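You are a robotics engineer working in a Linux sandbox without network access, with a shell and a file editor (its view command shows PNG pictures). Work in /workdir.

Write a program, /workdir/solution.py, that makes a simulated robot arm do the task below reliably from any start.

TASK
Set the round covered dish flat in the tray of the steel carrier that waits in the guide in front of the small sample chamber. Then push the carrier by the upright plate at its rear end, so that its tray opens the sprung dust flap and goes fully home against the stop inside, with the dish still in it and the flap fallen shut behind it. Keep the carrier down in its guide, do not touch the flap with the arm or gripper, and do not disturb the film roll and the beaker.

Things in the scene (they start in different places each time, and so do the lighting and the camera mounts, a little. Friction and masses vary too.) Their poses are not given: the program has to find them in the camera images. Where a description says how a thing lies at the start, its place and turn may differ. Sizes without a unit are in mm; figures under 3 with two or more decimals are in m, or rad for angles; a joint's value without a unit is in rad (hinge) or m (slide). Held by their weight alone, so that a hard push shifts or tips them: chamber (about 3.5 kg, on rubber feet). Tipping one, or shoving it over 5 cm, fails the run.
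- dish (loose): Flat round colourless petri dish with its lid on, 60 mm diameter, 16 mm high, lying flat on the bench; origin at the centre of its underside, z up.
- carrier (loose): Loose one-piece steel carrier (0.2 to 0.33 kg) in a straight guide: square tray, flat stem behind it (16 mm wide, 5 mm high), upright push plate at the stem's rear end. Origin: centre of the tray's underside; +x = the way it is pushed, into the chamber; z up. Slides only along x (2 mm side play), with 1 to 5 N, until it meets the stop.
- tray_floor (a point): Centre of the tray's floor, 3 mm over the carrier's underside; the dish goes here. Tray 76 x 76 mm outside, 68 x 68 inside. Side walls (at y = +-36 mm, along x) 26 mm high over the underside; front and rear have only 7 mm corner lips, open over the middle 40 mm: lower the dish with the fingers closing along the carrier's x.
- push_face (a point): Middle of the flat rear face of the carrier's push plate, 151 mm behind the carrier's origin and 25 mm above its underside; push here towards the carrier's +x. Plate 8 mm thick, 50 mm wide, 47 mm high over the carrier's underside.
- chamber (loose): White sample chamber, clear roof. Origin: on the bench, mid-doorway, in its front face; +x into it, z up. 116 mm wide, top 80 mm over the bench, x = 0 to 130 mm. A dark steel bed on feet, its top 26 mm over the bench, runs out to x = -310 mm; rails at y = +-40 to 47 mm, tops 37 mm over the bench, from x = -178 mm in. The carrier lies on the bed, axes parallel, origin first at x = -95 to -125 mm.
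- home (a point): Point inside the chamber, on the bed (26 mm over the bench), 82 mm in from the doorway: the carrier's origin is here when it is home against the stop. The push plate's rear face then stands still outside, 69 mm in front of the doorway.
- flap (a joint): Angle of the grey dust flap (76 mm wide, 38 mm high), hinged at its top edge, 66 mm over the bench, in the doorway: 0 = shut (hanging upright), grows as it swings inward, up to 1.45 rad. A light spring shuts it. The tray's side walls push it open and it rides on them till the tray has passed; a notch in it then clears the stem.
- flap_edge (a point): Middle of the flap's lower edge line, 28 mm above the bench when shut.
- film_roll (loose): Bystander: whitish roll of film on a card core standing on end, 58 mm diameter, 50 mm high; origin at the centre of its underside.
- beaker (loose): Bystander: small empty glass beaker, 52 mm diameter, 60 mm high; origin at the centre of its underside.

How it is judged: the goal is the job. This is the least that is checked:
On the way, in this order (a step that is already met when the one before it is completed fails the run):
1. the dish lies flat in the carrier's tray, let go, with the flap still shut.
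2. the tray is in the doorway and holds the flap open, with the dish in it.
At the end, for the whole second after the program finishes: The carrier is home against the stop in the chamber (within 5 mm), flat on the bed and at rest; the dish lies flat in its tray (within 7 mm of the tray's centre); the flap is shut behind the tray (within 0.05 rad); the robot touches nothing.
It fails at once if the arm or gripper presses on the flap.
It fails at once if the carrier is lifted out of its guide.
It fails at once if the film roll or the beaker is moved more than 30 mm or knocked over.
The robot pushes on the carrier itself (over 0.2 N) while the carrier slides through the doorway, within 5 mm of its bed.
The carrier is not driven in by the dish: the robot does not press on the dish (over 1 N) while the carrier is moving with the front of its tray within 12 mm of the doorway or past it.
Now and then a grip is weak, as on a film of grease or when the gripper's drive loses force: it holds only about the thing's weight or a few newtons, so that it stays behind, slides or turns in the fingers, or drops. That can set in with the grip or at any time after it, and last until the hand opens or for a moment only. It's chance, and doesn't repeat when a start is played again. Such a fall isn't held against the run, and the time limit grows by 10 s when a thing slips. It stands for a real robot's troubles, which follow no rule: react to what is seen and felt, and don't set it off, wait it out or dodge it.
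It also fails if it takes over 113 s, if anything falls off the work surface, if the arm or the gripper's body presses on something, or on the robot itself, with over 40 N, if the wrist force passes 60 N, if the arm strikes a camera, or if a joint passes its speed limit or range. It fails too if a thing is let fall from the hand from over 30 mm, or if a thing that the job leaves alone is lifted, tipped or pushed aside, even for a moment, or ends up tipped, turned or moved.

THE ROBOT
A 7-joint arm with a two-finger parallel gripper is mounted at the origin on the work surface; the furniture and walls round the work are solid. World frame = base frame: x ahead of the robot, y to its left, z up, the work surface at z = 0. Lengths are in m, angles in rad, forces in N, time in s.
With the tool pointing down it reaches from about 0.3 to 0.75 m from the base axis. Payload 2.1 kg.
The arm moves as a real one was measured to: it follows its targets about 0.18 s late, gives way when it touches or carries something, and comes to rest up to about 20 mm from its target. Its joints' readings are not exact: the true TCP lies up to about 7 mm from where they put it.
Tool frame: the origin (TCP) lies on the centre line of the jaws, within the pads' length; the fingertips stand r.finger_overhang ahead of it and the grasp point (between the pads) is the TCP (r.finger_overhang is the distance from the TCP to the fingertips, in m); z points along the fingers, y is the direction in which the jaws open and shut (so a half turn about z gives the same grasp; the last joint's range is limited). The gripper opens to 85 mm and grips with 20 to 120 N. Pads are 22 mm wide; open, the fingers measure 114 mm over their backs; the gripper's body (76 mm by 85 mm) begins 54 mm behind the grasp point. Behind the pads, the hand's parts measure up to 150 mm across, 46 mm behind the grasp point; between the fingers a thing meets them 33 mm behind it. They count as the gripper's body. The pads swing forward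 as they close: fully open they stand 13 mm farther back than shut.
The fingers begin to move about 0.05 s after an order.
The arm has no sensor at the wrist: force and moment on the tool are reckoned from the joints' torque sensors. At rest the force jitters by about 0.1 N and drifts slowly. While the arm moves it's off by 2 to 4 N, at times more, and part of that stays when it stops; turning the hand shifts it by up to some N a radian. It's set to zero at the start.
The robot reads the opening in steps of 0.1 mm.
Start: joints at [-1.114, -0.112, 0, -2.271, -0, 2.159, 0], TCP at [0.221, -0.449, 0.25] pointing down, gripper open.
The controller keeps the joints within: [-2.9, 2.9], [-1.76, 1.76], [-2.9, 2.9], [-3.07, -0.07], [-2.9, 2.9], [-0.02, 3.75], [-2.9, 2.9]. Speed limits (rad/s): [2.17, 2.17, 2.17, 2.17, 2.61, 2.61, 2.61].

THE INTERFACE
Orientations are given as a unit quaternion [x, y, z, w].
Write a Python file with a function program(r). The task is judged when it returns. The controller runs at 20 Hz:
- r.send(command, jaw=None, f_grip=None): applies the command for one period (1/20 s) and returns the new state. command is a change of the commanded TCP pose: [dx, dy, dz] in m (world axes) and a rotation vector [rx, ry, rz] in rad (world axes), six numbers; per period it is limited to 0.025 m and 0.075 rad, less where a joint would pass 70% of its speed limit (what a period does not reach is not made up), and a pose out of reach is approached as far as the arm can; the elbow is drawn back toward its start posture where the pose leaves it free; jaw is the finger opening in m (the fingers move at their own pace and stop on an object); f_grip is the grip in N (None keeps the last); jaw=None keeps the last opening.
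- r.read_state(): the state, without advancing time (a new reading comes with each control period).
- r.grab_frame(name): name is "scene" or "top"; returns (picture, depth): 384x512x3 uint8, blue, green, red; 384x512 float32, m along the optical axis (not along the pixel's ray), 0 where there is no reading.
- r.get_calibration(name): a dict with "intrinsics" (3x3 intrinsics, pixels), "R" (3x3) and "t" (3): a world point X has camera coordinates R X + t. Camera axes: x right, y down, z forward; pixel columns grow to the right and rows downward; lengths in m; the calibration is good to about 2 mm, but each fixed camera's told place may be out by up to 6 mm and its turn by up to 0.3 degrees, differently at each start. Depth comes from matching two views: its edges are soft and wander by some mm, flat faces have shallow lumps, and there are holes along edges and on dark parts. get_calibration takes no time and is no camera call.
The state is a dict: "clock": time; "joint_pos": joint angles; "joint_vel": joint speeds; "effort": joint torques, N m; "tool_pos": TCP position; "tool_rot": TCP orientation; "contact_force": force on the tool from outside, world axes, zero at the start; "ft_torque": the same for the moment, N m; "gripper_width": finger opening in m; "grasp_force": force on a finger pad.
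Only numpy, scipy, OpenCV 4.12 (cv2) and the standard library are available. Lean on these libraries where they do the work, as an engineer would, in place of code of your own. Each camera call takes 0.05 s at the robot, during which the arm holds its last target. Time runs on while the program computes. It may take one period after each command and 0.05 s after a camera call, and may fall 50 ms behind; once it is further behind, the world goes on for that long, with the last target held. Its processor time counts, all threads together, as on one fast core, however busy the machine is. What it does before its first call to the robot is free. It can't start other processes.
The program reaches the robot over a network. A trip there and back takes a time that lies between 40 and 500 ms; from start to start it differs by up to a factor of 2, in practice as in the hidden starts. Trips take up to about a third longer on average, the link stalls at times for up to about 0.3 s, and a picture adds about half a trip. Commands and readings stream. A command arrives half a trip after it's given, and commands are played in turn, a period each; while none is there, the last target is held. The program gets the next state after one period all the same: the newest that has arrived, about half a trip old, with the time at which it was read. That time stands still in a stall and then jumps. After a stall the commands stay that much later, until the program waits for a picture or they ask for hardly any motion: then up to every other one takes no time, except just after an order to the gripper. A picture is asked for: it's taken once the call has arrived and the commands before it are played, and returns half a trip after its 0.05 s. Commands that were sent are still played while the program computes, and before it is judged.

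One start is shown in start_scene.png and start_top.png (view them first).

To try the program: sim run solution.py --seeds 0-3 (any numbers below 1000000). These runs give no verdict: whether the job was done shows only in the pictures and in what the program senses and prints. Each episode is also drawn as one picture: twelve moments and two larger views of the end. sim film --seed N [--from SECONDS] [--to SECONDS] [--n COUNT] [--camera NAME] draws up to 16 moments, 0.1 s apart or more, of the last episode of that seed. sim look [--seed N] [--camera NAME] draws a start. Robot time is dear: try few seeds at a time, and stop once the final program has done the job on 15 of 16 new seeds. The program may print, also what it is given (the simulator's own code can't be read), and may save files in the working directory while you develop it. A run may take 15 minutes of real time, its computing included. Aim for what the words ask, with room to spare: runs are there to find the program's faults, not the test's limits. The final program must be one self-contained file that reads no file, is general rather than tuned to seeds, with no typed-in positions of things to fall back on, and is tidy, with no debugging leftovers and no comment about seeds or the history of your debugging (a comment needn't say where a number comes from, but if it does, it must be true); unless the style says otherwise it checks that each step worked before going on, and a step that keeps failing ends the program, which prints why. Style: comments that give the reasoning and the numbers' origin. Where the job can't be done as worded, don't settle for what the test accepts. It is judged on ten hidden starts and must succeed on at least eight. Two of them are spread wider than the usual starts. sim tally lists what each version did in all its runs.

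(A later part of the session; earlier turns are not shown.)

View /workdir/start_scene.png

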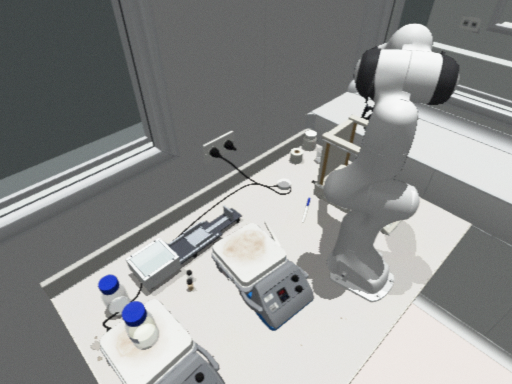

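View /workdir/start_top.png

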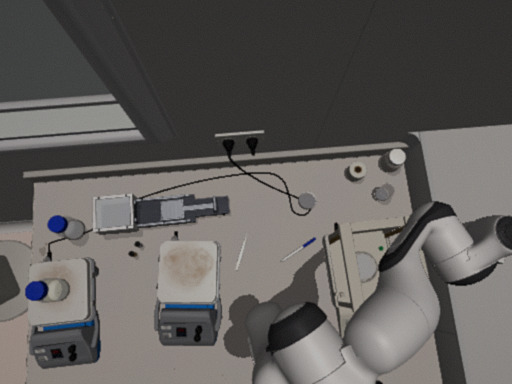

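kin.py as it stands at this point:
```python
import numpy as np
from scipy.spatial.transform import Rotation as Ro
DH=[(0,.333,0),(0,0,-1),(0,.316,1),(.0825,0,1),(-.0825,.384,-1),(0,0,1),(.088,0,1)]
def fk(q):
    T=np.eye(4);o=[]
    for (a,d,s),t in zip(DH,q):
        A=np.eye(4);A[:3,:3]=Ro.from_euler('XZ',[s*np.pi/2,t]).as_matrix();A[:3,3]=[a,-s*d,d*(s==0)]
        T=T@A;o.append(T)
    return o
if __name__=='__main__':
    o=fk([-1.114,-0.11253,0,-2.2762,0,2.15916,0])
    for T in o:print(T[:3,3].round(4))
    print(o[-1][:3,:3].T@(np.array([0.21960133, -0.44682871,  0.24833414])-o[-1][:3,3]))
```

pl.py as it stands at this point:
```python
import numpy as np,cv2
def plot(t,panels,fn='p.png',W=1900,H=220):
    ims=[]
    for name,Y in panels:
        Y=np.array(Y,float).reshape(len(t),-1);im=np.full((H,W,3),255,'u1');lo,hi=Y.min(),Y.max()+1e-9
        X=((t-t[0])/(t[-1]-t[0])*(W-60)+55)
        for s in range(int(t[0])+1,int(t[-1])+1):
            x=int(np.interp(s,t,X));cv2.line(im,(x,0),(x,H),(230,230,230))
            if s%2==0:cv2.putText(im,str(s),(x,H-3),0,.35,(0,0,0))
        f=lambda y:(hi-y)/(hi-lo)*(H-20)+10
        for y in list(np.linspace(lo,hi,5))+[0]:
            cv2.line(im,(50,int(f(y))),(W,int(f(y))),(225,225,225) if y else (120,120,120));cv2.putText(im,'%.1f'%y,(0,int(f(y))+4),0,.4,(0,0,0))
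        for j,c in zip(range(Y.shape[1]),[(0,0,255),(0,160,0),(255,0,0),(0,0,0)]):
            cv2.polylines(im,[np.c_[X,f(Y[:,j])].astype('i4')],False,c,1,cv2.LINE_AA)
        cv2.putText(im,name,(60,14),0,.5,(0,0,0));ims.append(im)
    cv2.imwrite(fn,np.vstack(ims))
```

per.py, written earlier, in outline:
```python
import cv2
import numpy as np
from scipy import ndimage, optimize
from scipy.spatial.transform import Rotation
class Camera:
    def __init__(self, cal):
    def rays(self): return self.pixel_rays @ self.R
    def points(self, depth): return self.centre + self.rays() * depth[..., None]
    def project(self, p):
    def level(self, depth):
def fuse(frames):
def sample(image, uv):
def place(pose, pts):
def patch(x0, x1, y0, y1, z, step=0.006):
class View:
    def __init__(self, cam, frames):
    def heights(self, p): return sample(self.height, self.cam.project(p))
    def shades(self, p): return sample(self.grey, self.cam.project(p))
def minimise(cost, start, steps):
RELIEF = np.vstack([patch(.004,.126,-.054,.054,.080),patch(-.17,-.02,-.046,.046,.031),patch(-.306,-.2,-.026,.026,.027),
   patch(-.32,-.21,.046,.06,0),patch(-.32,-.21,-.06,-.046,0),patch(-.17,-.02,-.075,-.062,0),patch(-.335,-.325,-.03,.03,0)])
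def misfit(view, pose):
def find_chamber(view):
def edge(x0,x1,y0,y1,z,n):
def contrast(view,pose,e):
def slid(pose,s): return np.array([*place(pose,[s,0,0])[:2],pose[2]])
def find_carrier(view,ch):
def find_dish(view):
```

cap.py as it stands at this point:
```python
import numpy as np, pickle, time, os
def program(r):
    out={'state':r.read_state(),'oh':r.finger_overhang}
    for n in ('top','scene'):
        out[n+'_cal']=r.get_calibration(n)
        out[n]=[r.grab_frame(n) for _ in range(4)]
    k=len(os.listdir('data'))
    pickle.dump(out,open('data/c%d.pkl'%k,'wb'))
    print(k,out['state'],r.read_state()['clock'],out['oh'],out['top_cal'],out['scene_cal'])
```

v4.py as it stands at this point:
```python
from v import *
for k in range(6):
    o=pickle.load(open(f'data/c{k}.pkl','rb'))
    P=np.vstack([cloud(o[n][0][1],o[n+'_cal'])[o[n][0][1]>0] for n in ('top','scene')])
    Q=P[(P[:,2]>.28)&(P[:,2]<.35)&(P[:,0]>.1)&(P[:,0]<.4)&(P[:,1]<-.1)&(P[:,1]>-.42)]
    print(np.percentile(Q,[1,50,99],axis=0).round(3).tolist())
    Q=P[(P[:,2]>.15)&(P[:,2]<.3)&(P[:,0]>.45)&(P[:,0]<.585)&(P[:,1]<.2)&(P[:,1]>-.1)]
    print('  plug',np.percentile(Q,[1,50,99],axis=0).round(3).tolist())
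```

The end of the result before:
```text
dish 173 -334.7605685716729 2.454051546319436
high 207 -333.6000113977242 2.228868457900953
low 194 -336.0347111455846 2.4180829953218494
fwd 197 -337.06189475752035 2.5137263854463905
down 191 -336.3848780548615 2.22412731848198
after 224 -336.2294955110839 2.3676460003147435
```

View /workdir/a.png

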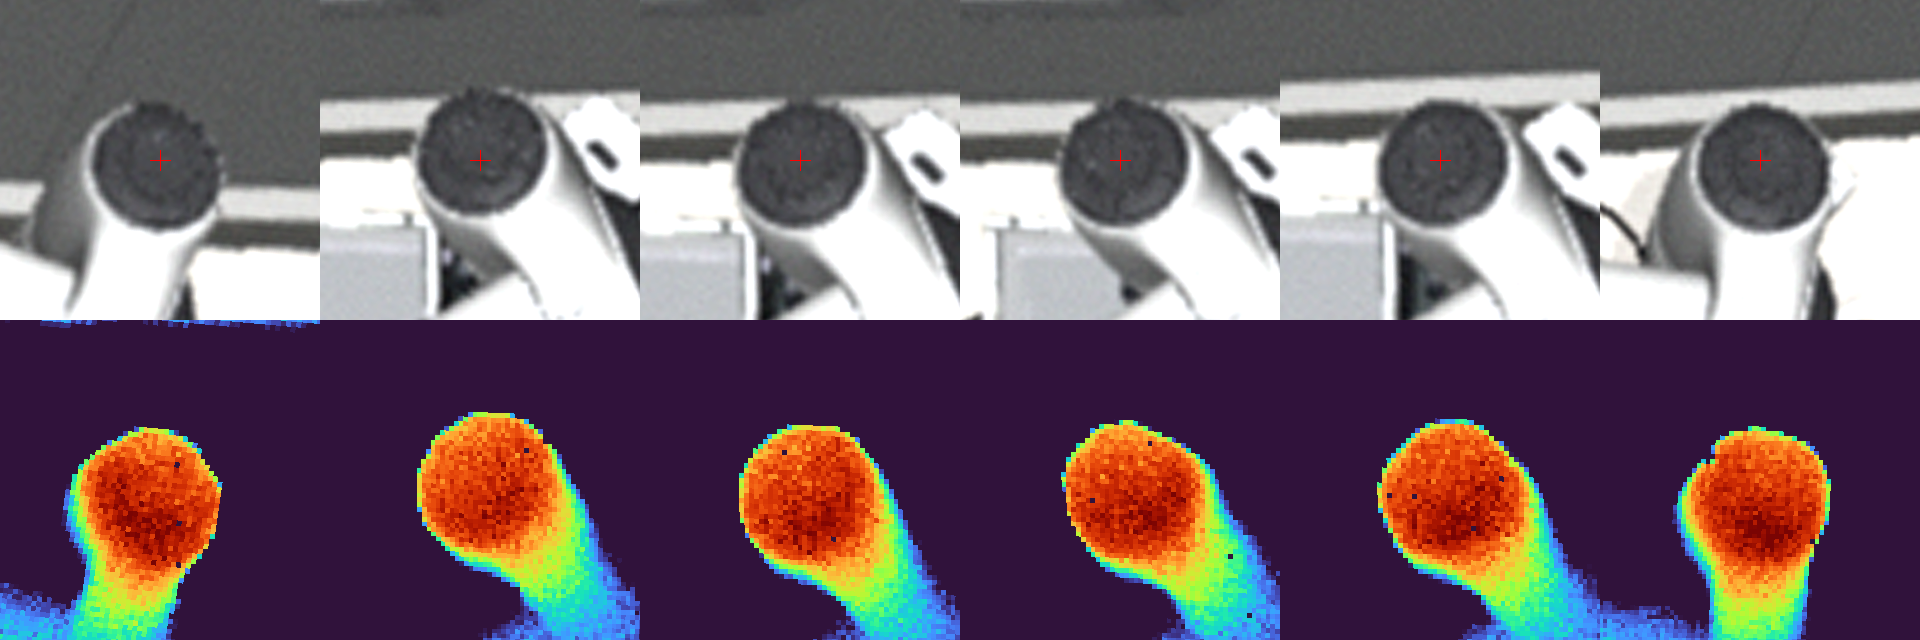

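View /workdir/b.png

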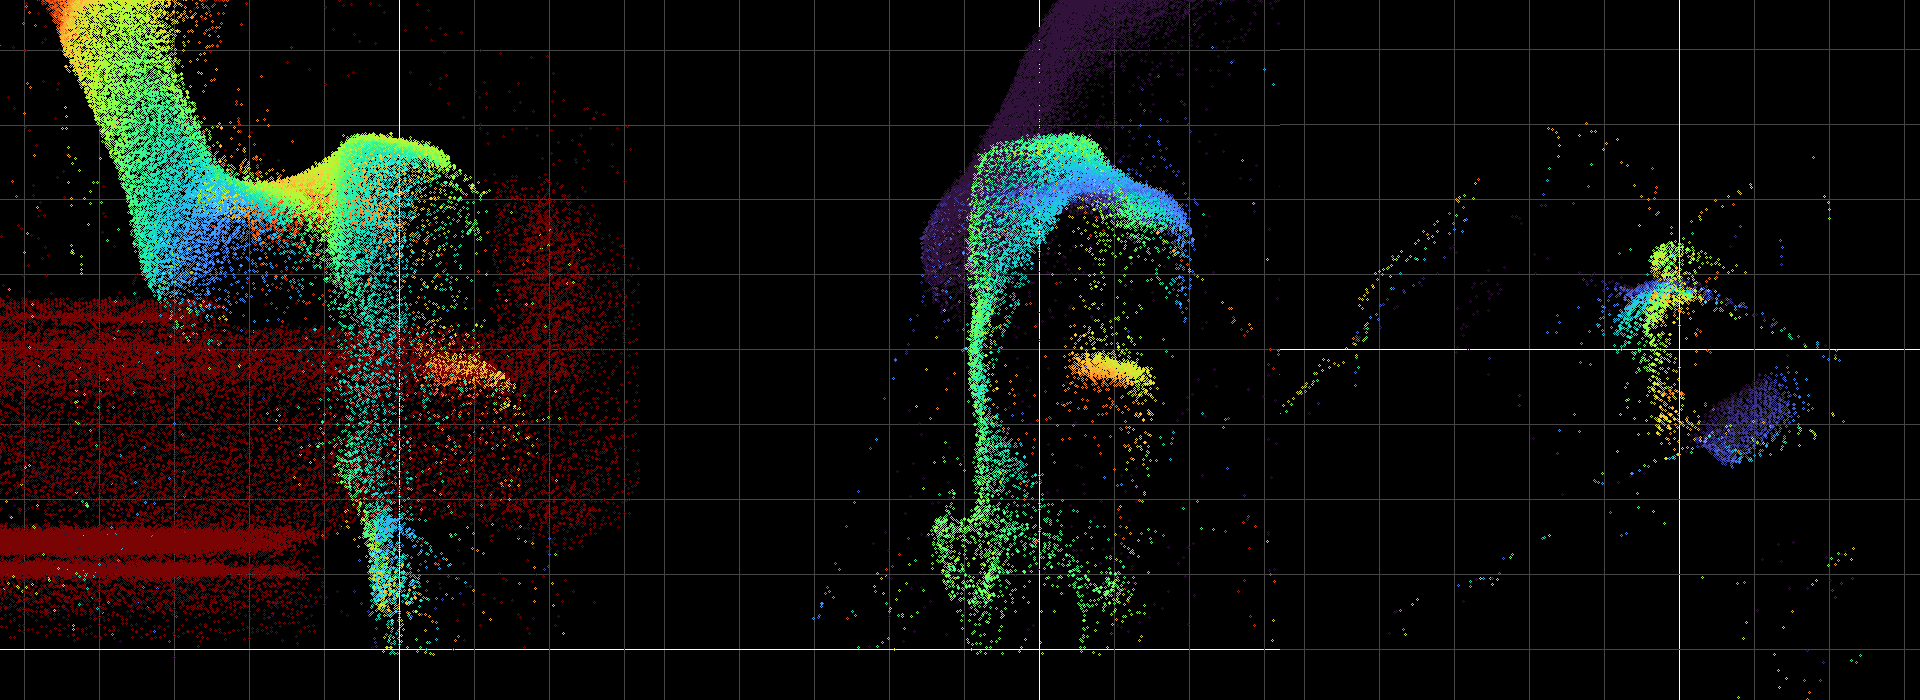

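```bash
cd /workdir; cat > t4.py <<'E'
from kin import *;from pl import *
import pickle
L,S,ch,ca,d=pickle.load(open('ex1.pkl','rb'))
def jac(q):
    o=fk(q);p=o[-1][:3,3]+o[-1][:3,2]*.2614
    return p,o[-1][:3,:3],np.array([np.r_[np.cross(T[:3,2],p-T[:3,3]),T[:3,2]] for T in o]).T
q0=np.array([-1.114,-0.112,0,-2.271,0,2.159,0]);q=q0.copy();p0,R0,_=jac(q0);s0=L[0][3]
off=p0-np.array([0.21960207,-0.44682954,0.24833409]);oR=Ro.from_matrix(R0)*Ro.from_quat([0.84884366,-0.52863916,-0.00191279,-0.00119157]).inv()
print(off,oR.as_rotvec())
QC=[]
for tag,p,R,s in L:
    for _ in range(5):
        pp,RR,J=jac(q);e=np.r_[p+off-pp,(oR*Ro.from_quat(R)*Ro.from_matrix(RR).inv()).as_rotvec()];Ji=np.linalg.pinv(J)
        q=q+Ji@e+.02*(np.eye(7)-Ji@J)@(q0-q)
    QC.append(q)
QC=np.array(QC);Q=np.array([l[3]['joint_pos'] for l in L]);t=np.array([l[3]['clock'] for l in L])
print(np.unique(np.diff(t).round(3),return_counts=True))
for k in range(8,18):print(k,np.abs(np.diff(QC[:-k],axis=0)-np.diff(Q[k:],axis=0)).mean())
k=13;E=np.clip(QC[:-k]-Q[k:],-.025,.025)*1e3;V=np.clip(np.diff(QC,axis=0,prepend=QC[:1])[:-k]*2e3,-5,5)
plot(np.arange(len(E))*.05,[('j%d'%(i+1),np.c_[E[:,i],V[:,i]]) for i in range(7)],H=190)
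E
python3 t4.py
```

View /workdir/p.png

```text
[ 0.0008941  -0.00182126  0.00207256] [-4.04528199e-03 -1.98749758e-03 -3.63664324e-06]
(array([0.   , 0.008, 0.017, 0.025, 0.033, 0.042, 0.05 , 0.058, 0.067,
       0.075, 0.083, 0.092, 0.1  , 0.133, 0.15 , 0.192, 0.25 , 1.308,
       1.333, 1.458, 1.467]), array([ 10,   5,  11,  35,  61, 115, 317,  77,  47,  27,  19,  10,   6,
         1,   1,   1,   1,   2,   1,   1,   1]))
8 0.002669286103424328
9 0.0024735091864242316
10 0.002260777647877807
11 0.002049185971630188
12 0.0018847875743389965
13 0.0017868037956100078
14 0.0018468590555543965
15 0.001957732158897288
16 0.0020931406491971312
17 0.0022420246078053287
```

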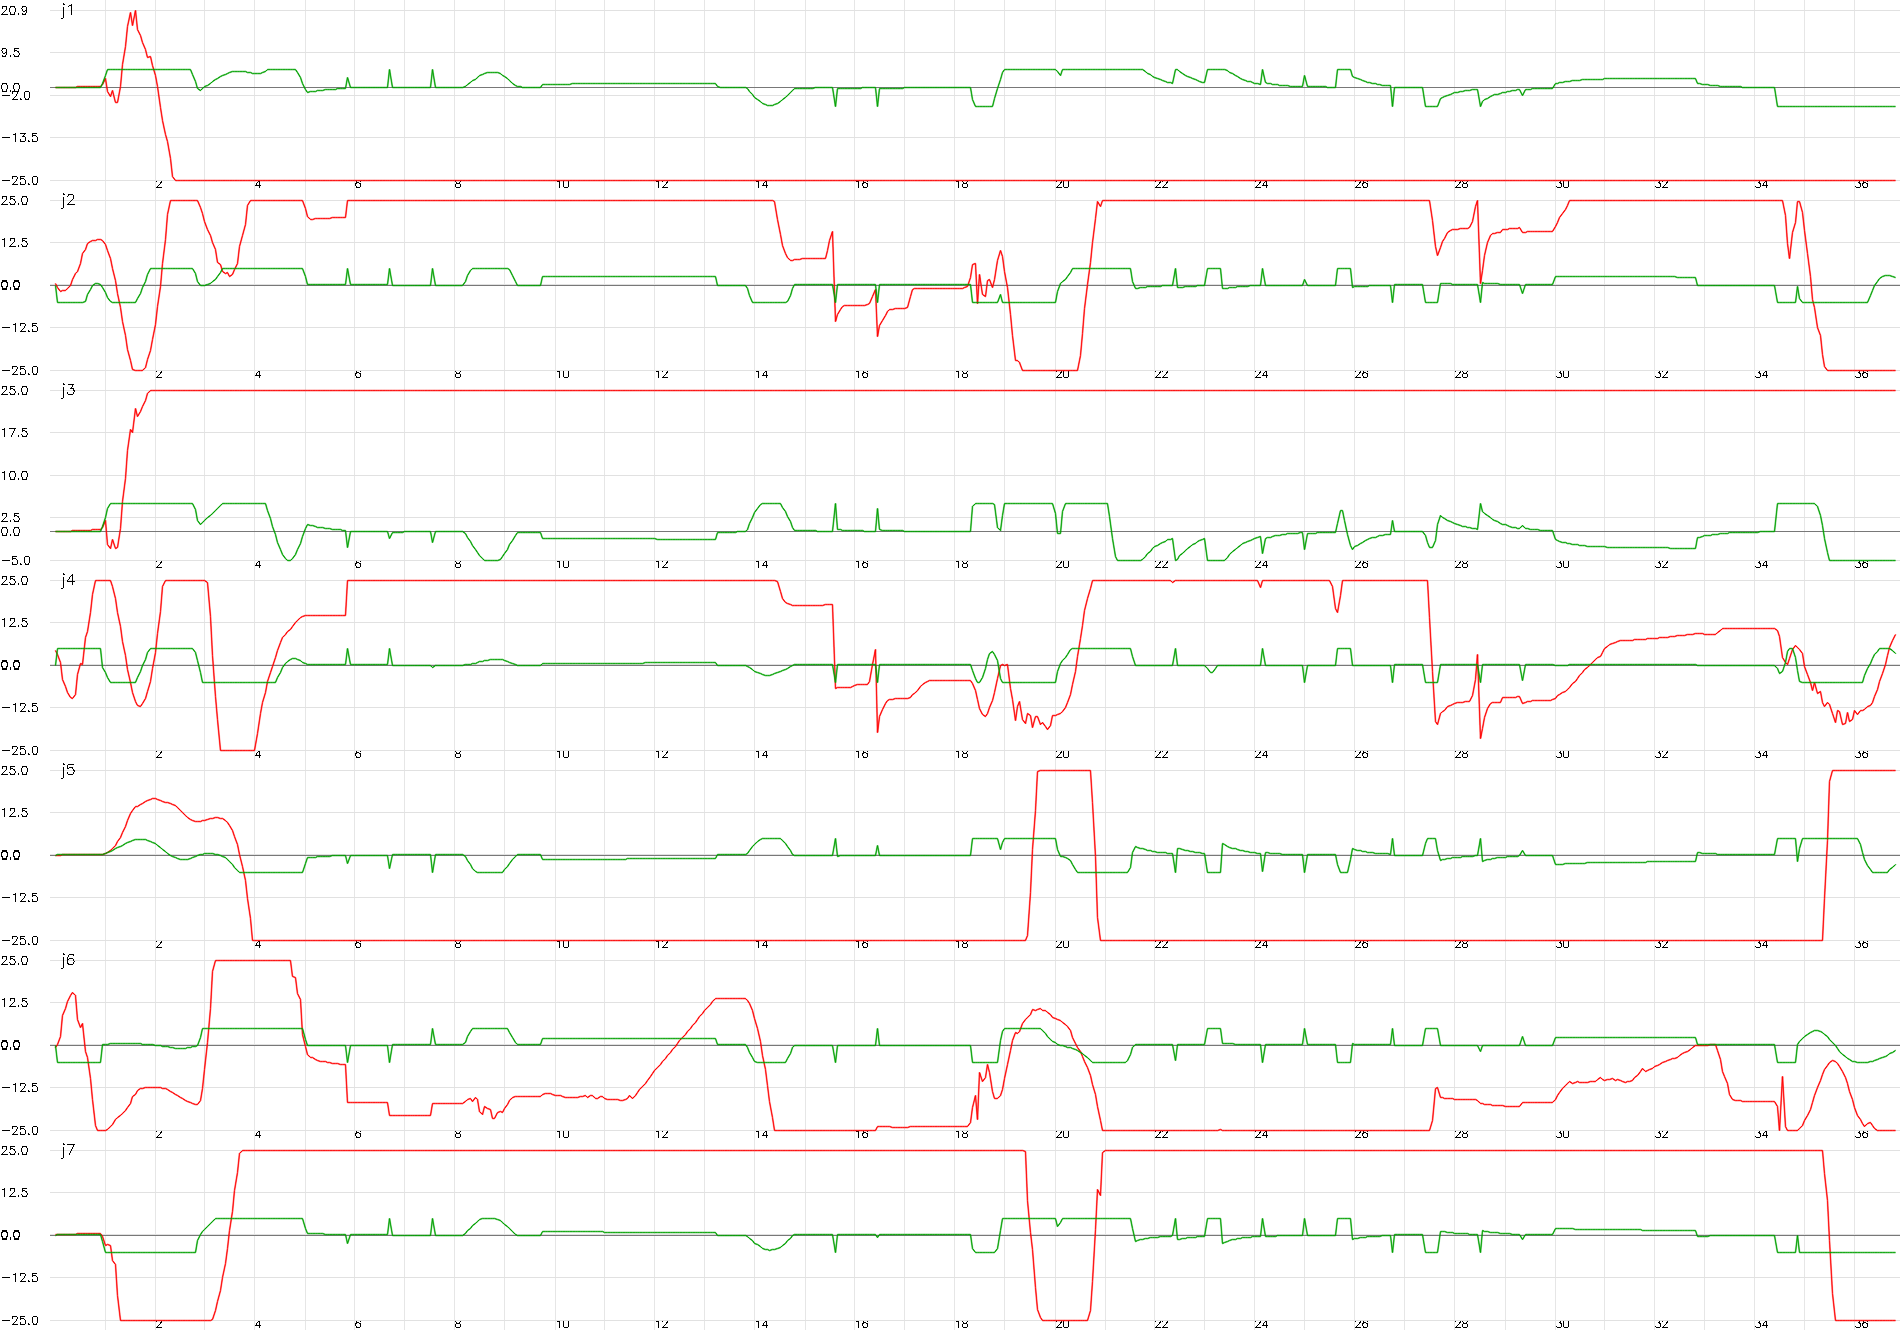

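```bash
cd /workdir; sed -i 's/;Ji=np.linalg.pinv(J)/;J[:,2]=0;Ji=np.linalg.pinv(J)/; s/+.02\*(np.eye(7)-Ji@J)@(q0-q)//' t4.py; python3 t4.py | tail -8
```

View /workdir/p.png

```text
10 0.001771245679900369
11 0.0015539263438557576
12 0.0013777466089302372
13 0.0012813155163174448
14 0.001329878686416256
15 0.0014392504288703153
16 0.0015763201912908642
17 0.0017248385097402964
```

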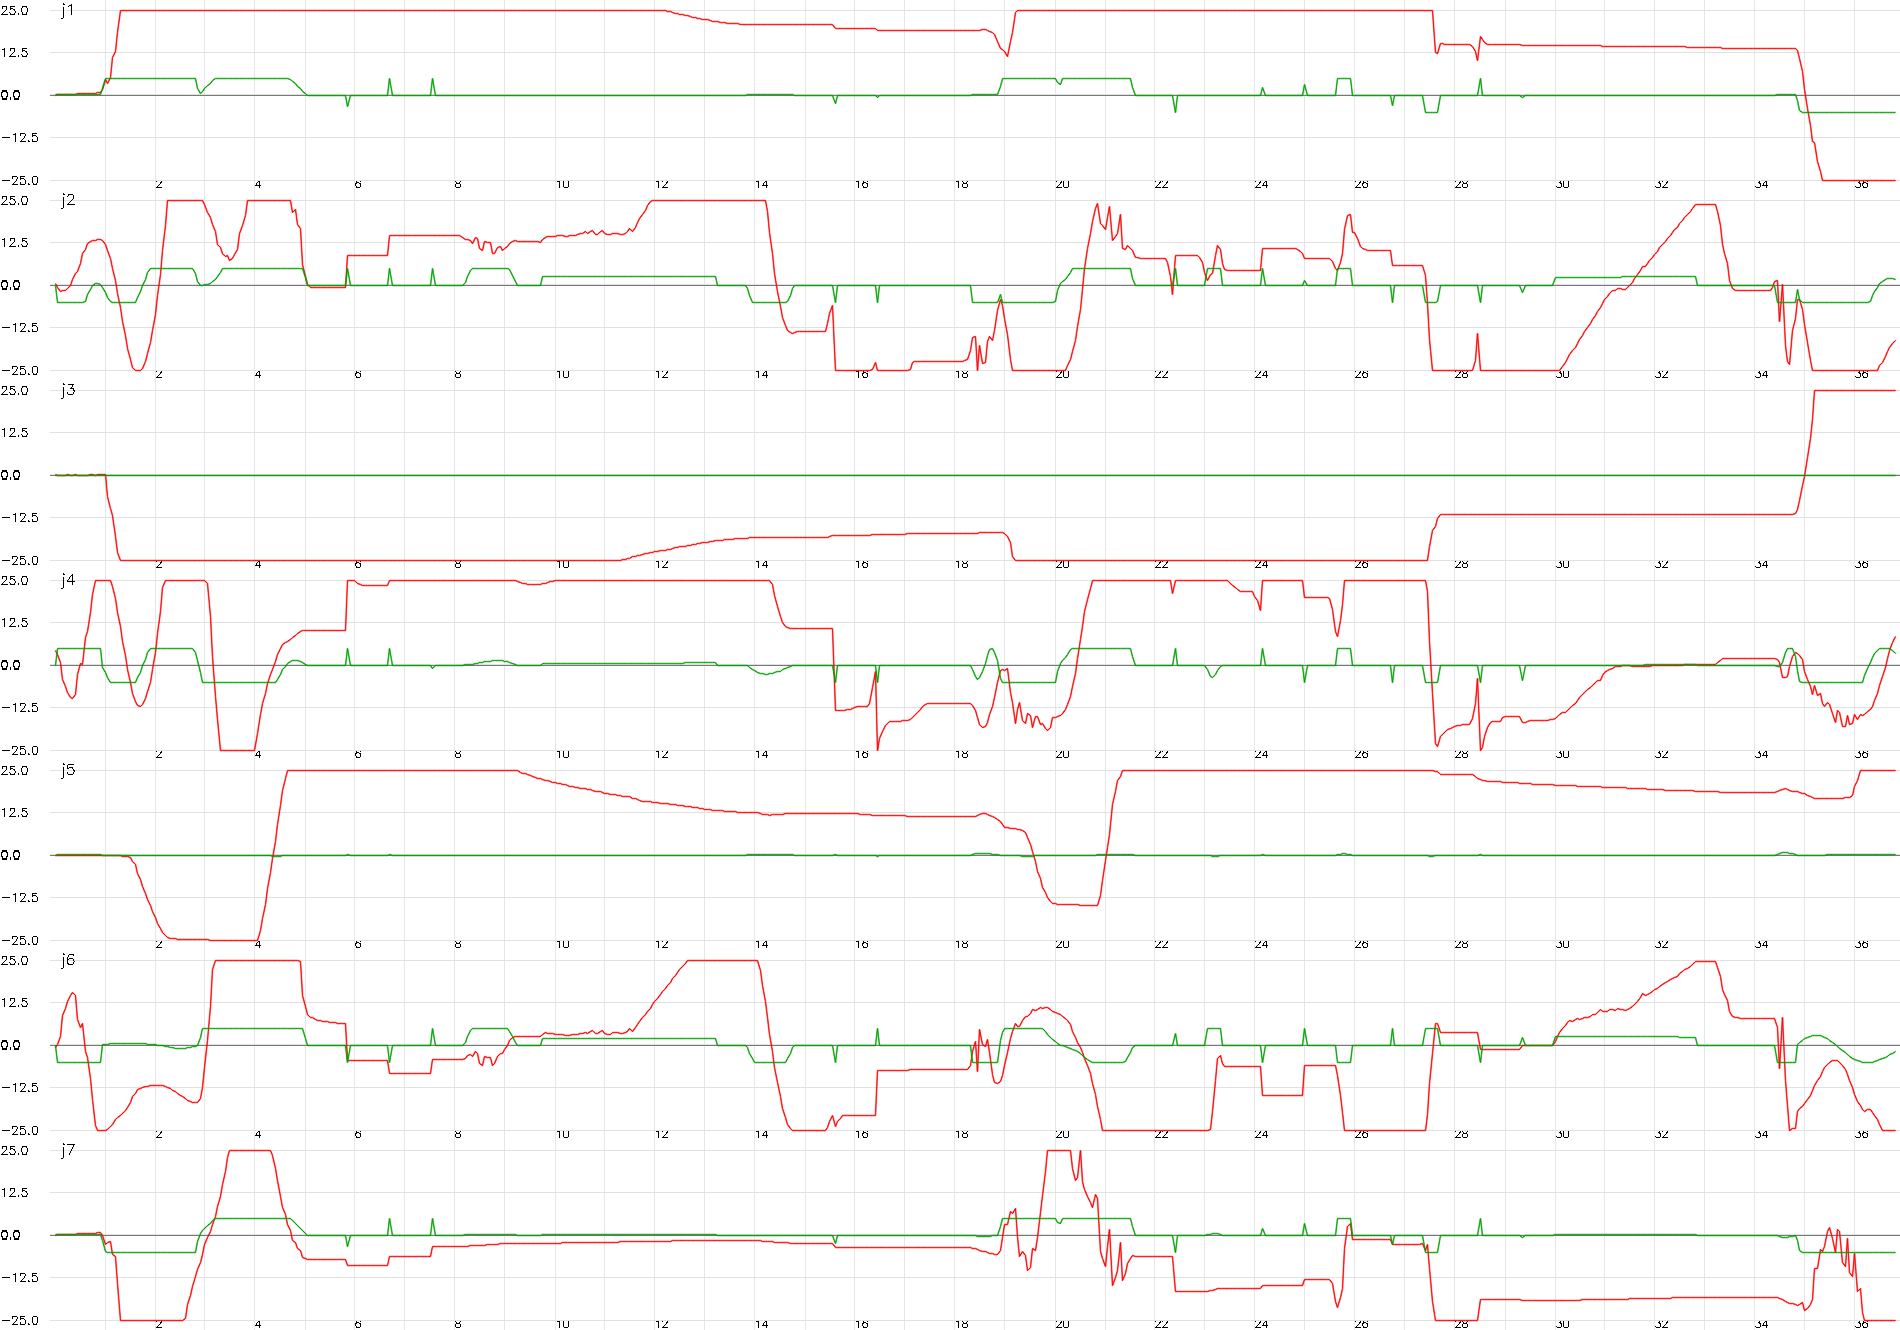

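```bash
cd /workdir; cat >> t4.py <<'E'
Kq=np.diag([40,30,50,25,35,25,10.]);Kx=np.diag([750,750,750,15,15,15.])
T=[]
for i in range(len(L)-k):
    qm=Q[i+k];pp,RR,J=jac(qm);_,p,R,_=L[i]
    e=np.r_[p+off-pp,(oR*Ro.from_quat(R)*Ro.from_matrix(RR).inv()).as_rotvec()]
    J0=J.copy();J0[:,2]=0;dq=np.linalg.pinv(J0)@e;s=L[i+k][3]
    T.append((J.T@Kx@J+Kq)@dq)
T=np.clip(T,-6,6);Vm=np.array([l[3]['joint_vel'] for l in L])[k:]
plot(np.arange(len(E))*.05,[('j%d'%(i+1),np.c_[T[:,i],np.clip(Vm[:,i]*50,-1,1)]) for i in range(7)],H=190)
E
python3 t4.py >/dev/null
```

View /workdir/p.png

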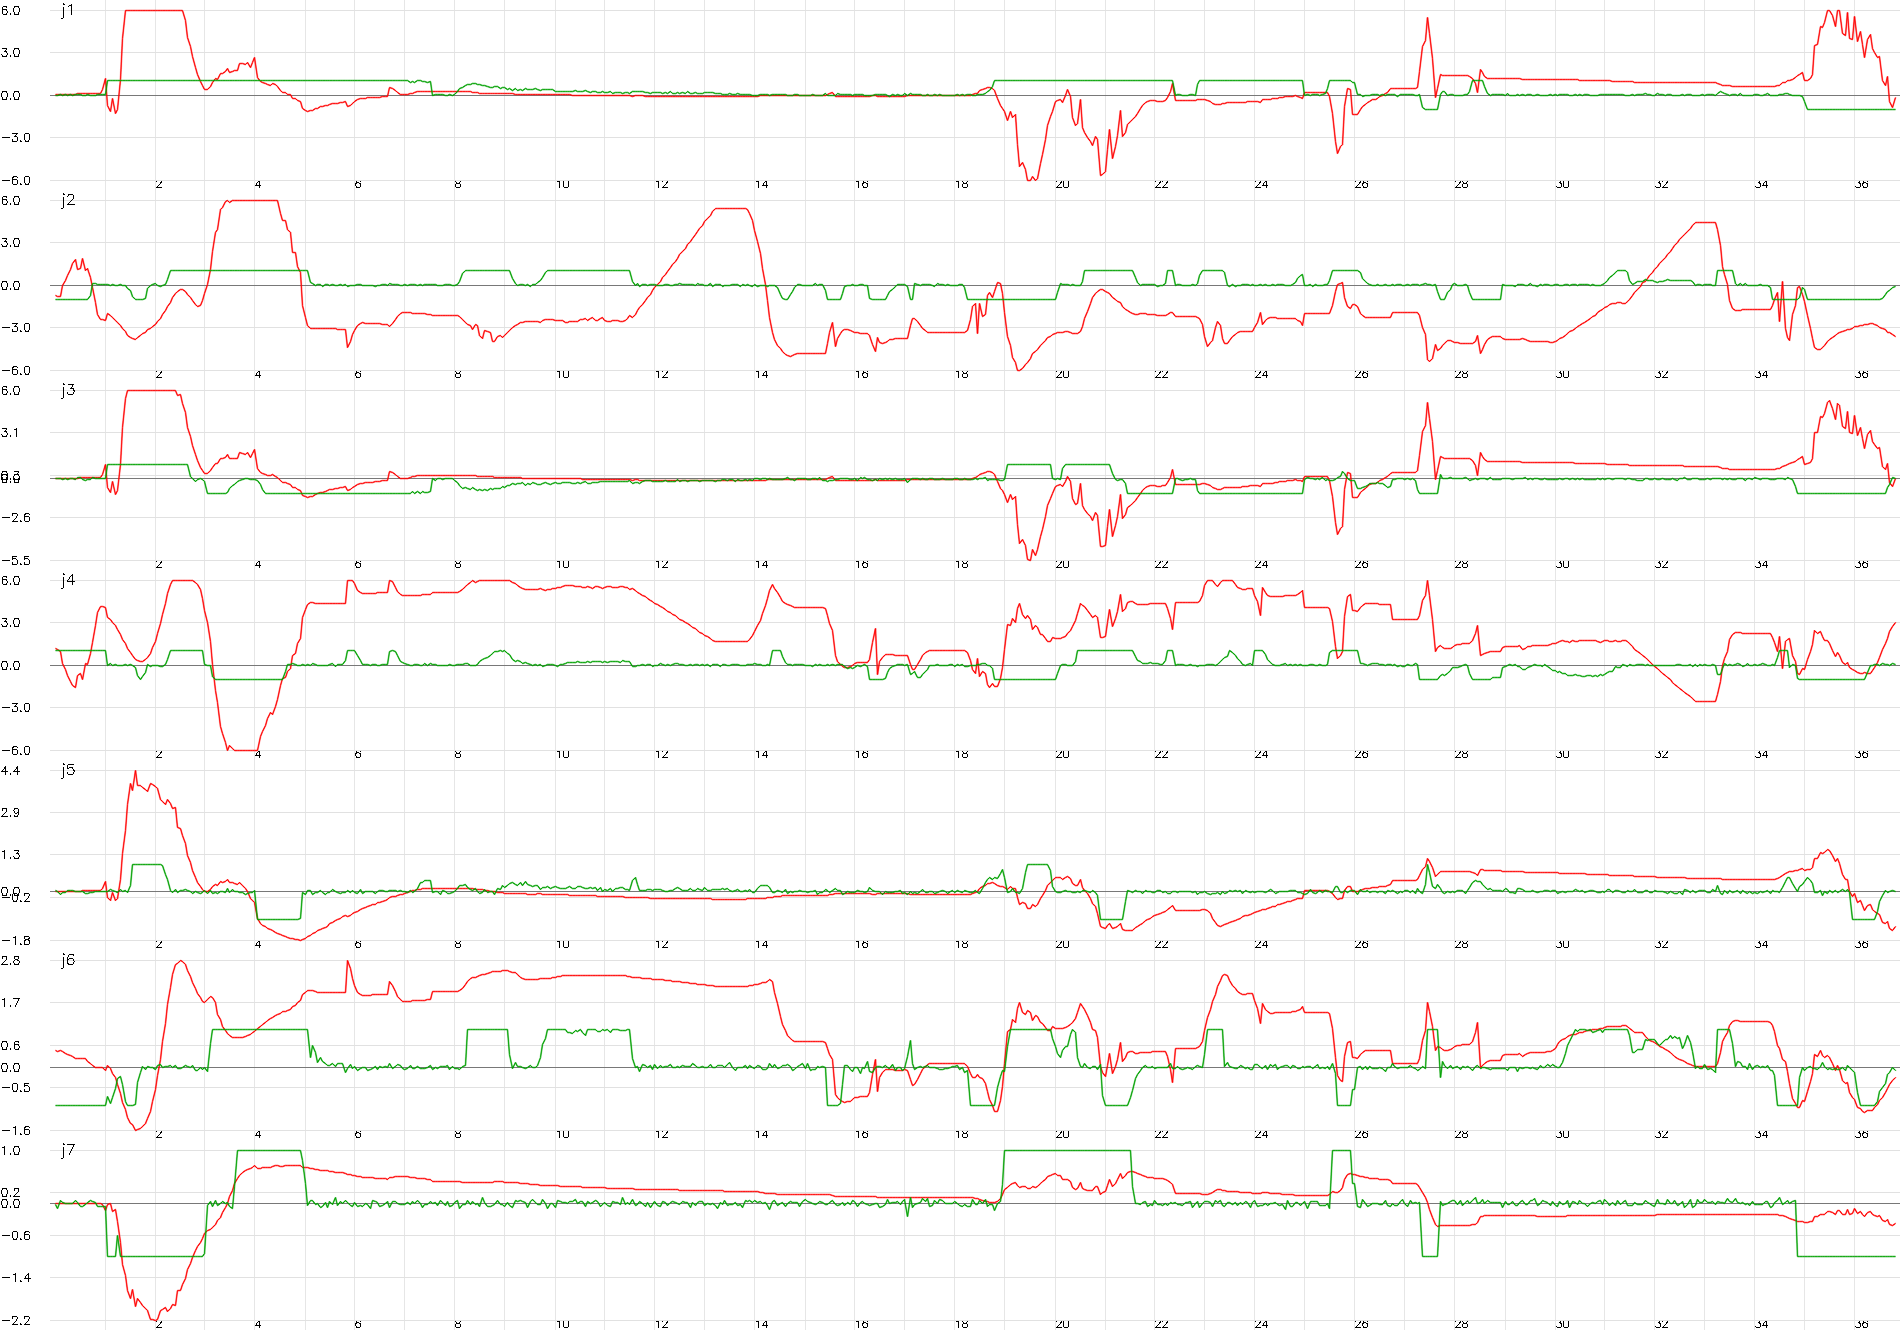

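```bash
cd /workdir; cat > t5.py <<'E'
from per import *
import pickle
np.set_printoptions(precision=1,suppress=True,linewidth=200)
acc=[];dd=[];d2=[]
for k in range(6):
    o=pickle.load(open(f'data/c{k}.pkl','rb'))
    c=Camera(o['top_cal']);c.level(fuse(o['top'])[1]);v=View(c,o['top']);ch,_=find_chamber(v);ca,g,p3=find_carrier(v,ch)
    s=np.linalg.norm(ca[:2]-ch[:2]);ch=slid(ca,s)
    def sub(e,pose,r):
        ys=np.arange(-.004,.004,.0001);return ys[np.argmax([contrast(v,pose,e+np.array([0,y,0])) for y in ys])]*1e3
    G={'stem+':(edge(-.125,-.048,.008,.008,.031,(0,-1)),ca),'stem-':(edge(-.125,-.048,-.008,-.008,.031,(0,1)),ca),'floor+':(edge(-.03,.03,.034,.034,.029,(0,-1)),ca),
     'rail-o':(edge(-.17,-.02,-.047,-.047,.037,(0,1)),ch),'rail-i':(edge(-.17,-.02,-.04,-.04,.037,(0,-1)),ch),'rail+i':(edge(-.055,-.02,.04,.04,.037,(0,1)),ch),
     'bed+':(edge(-.305,-.21,.03,.03,.026,(0,1)),ch),'bed-':(edge(-.305,-.21,-.03,-.03,.02,(0,-1)),ch),'top+':(edge(.01,.12,.058,.058,.08,(0,-1)),ch),'top-':(edge(.01,.12,-.058,-.058,.08,(0,1)),ch)}
    print(k,{n:round(float(sub(*e,0)),1) for n,e in G.items()})
    y,x=np.mgrid[.07:-.07:-.00025,.15:-.33:-.00025]
    acc.append(v.shades(place(ch,np.dstack([x,y,0*x+np.where(x>-.003,.08,.03)]))))
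    d=find_dish(v);x,y=np.mgrid[.05:-.05:-.0003,.05:-.05:-.0003];P=np.dstack([x+d[0],y+d[1],0*x+.016]);im=v.shades(P);im=np.clip((im-np.median(im))*3+128,0,255).astype('u1');cv2.circle(im,(167,167),100,255);dd.append(im[:320,:320]);d2.append(np.clip(v.heights(P)*1e4+40,0,255).astype('u1')[:320,:320])
a=np.mean(acc,0).astype('u1')
for x in range(0,1920,40):a[:10,x]=255
for y in range(0,560,40):a[y,:10]=255;a[y,-10:]=255
cv2.imwrite('a.png',np.vstack([a[:,:1920],np.hstack(dd),np.hstack(d2)]))
E
python3 t5.py
```

View /workdir/a.png

```text
0 {'stem+': -0.0, 'stem-': -0.0, 'floor+': -2.5, 'rail-o': -4.0, 'rail-i': -0.3, 'rail+i': -2.5, 'bed+': 3.9, 'bed-': -0.3, 'top+': -3.8, 'top-': -2.4}
1 {'stem+': -0.1, 'stem-': 0.4, 'floor+': -1.8, 'rail-o': -0.6, 'rail-i': 0.2, 'rail+i': -0.7, 'bed+': 3.9, 'bed-': -0.1, 'top+': -2.3, 'top-': -1.5}
2 {'stem+': -0.2, 'stem-': 0.3, 'floor+': -1.2, 'rail-o': -4.0, 'rail-i': 0.7, 'rail+i': -0.8, 'bed+': 3.9, 'bed-': -0.4, 'top+': -1.1, 'top-': -0.6}
3 {'stem+': 0.3, 'stem-': -0.3, 'floor+': -2.0, 'rail-o': -0.5, 'rail-i': 0.1, 'rail+i': -1.8, 'bed+': 3.9, 'bed-': -0.4, 'top+': -3.0, 'top-': -2.2}
4 {'stem+': 0.1, 'stem-': -0.1, 'floor+': -2.8, 'rail-o': -1.3, 'rail-i': 0.9, 'rail+i': -1.9, 'bed+': 3.9, 'bed-': -0.2, 'top+': -1.5, 'top-': -0.1}
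5 {'stem+': -0.2, 'stem-': 0.2, 'floor+': -1.6, 'rail-o': -4.0, 'rail-i': -0.2, 'rail+i': -1.0, 'bed+': 3.9, 'bed-': -0.9, 'top+': -1.6, 'top-': 0.6}
```

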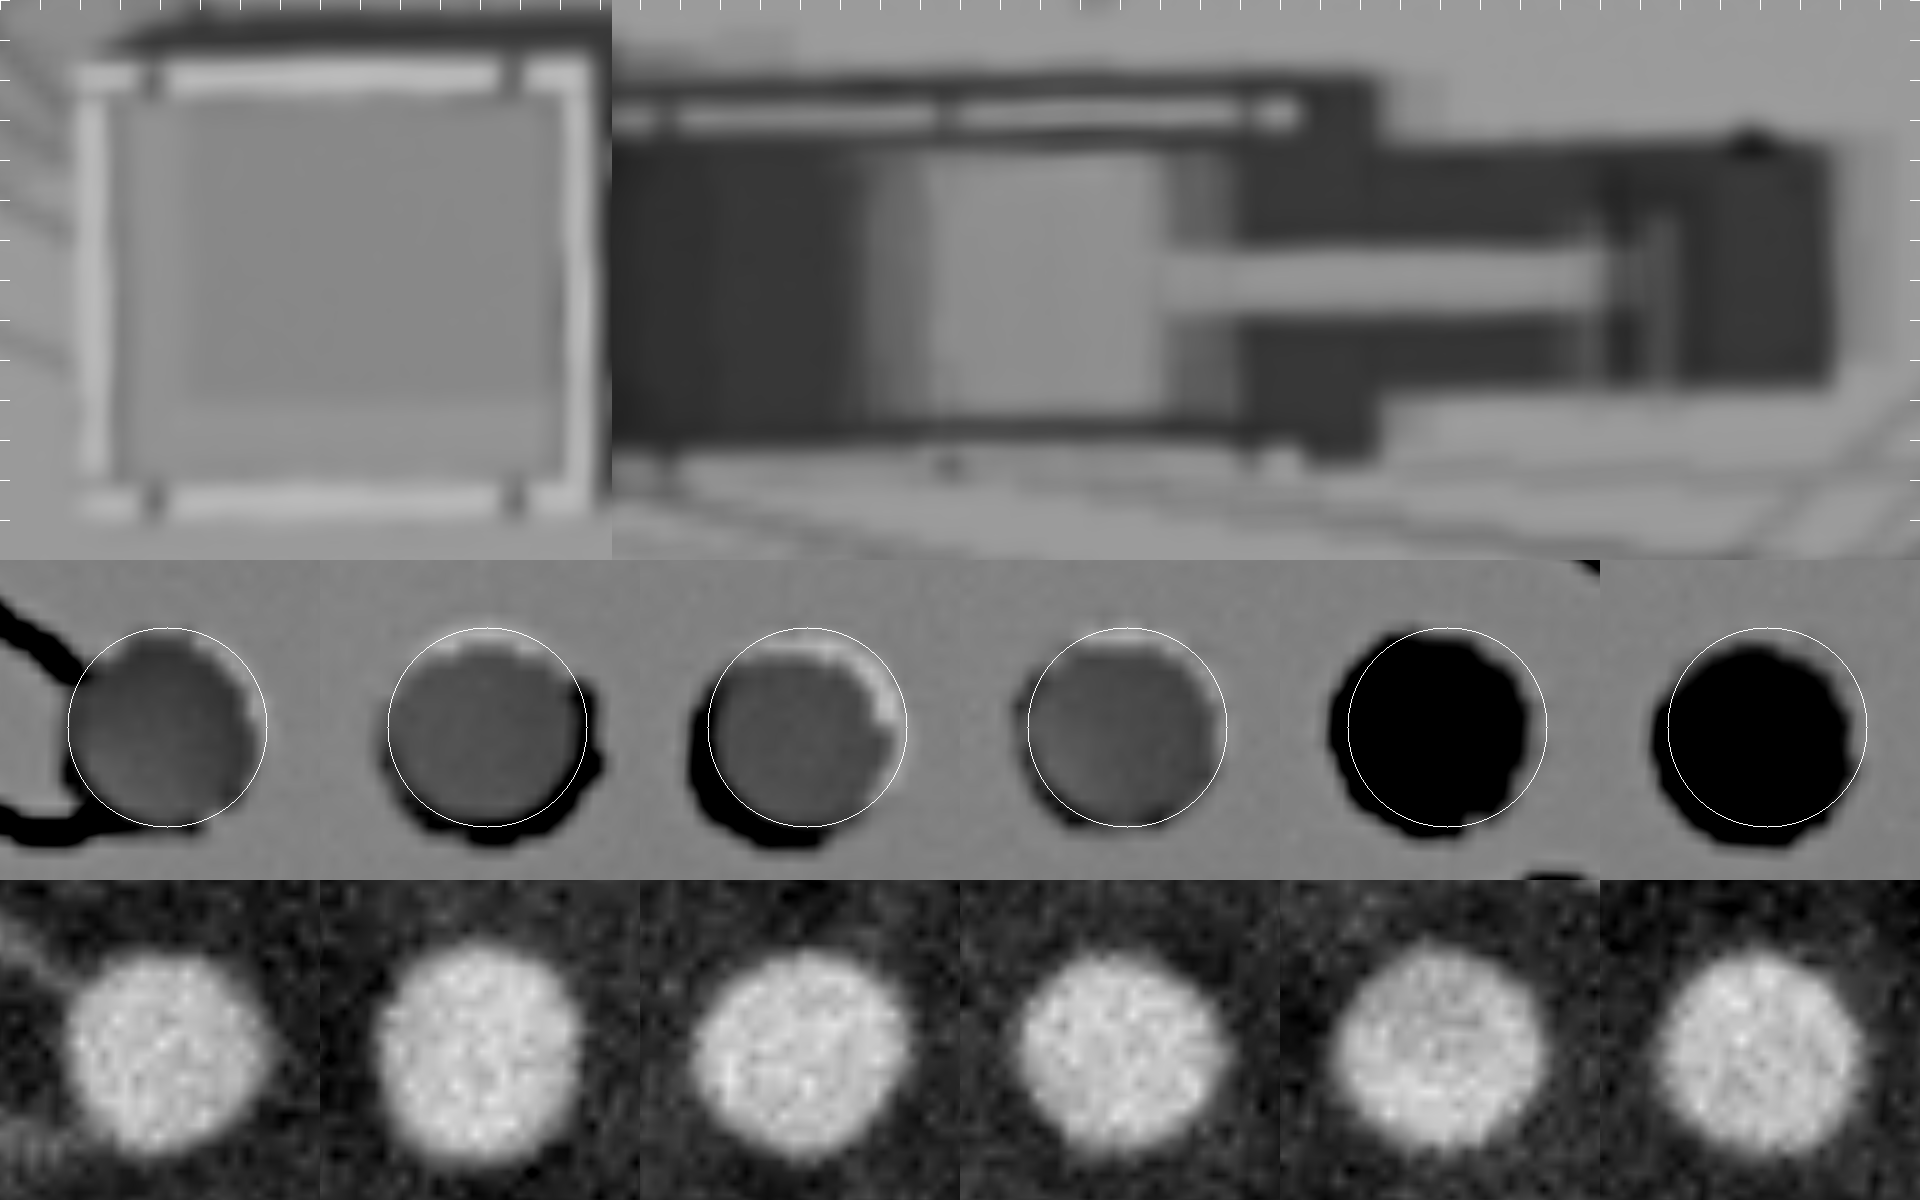

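```bash
cd /workdir; cat > t6.py <<'E'
from per import *
import pickle
np.set_printoptions(precision=2,suppress=True,linewidth=200)
L,S,ch,ca,d=pickle.load(open('ex1.pkl','rb'))
for n in ('top','scene'):
  cam=Camera(S['cal'+n]);cam.level(fuse(S['init'+n])[1])
  for k in ('dish','high','low','fwd','down','after'):
    s,f=S[k];V=View(cam,f[n]);R=(Rotation.from_quat(s['tool_rot'])*Rotation.from_rotvec([0,0,-s['joint_pos'][6]])).as_matrix()
    Q=(V.points-s['tool_pos'])@R
    m=(np.hypot(Q[...,0],Q[...,1])<.022)&(Q[...,2]<-.32);w=np.linalg.lstsq(np.c_[Q[m][:,:2],np.ones(m.sum())],Q[m][:,2],rcond=None)[0]
    a=np.linspace(0,2*np.pi,60,endpoint=False)
    def ring(p,r):
        x=p[0]+r*np.cos(a)*p[3];y=p[1]+r*np.sin(a);return V.shades(np.c_[x,y,w[2]+.001+.13*x]@R.T+s['tool_pos'])
    p,_=minimise(lambda p:-np.sum(np.sqrt(np.clip(ring(p,p[2]+.002)-ring(p,p[2]-.002),0,None)+5)),[0,0,.032,1],[.002,.002,.001,.03])
    print(n,k,m.sum(),w*[1,1,1e3],p*[1e3,1e3,1e3,1],np.median(ring(p,.02)),np.percentile(ring(p,p[2]+.003),[10,50,90]))
E
python3 t6.py
sed -i 's/range(4)/range(2 if n=="top" else 1)/; s/^    print.*/    print(k)/; s/k=len(os.listdir(.data.))/k=100+int(abs(out["top_cal"]["t"][0])*1e7)%100000/' cap.py; sim run cap.py --seeds 10-25 | grep -c ran; ls data | wc -l
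```

```text
top dish 207 [   0.2     0.02 -334.5 ] [-4.59 -0.29 32.21  1.01] 49.79948 [ 59.24 112.19 175.49]
top high 258 [   0.16   -0.   -333.57] [ 3.19  2.6  32.62  1.  ] 49.4209 [ 62.63 126.91 171.12]
top low 230 [   0.17    0.01 -335.79] [-2.31 -0.77 32.84  0.99] 48.535152 [ 82.58 123.   170.47]
top fwd 242 [   0.18    0.07 -336.95] [-2.3   0.39 32.66  0.99] 48.674767 [ 66.94 127.67 171.12]
top down 231 [   0.16    0.03 -336.56] [-1.77  0.13 32.75  1.01] 50.28414 [108.8  139.35 169.67]
top after 272 [   0.19    0.03 -336.23] [-4.02  2.17 32.62  1.03] 50.30462 [105.96 142.11 177.53]
scene dish 6 [   0.6    -0.08 -334.15] [-12.    -8.46  30.87   1.16] 61.982605 [ 45.03  86.86 147.75]
scene high 83 [   0.13    0.04 -333.11] [ 4.2  -5.36 31.51  1.02] 71.493935 [ 88.37 119.21 198.26]
scene low 69 [   0.18    0.03 -335.28] [-1.62 -6.79 33.88  0.92] 70.83979 [ 95.35 110.6  184.95]
scene fwd 81 [   0.21    0.02 -335.98] [-1.4  -5.98 33.28  0.95] 70.55644 [ 91.25 112.79 187.58]
scene down 74 [   0.22    0.02 -336.89] [-1.63 -6.09 33.07  0.95] 70.21512 [ 96.7  119.29 190.75]
scene after 26 [   0.25    0.02 -336.36] [-6.38 -4.58 31.38  0.96] 72.8806 [ 95.04 108.35 195.18]
16
22
```

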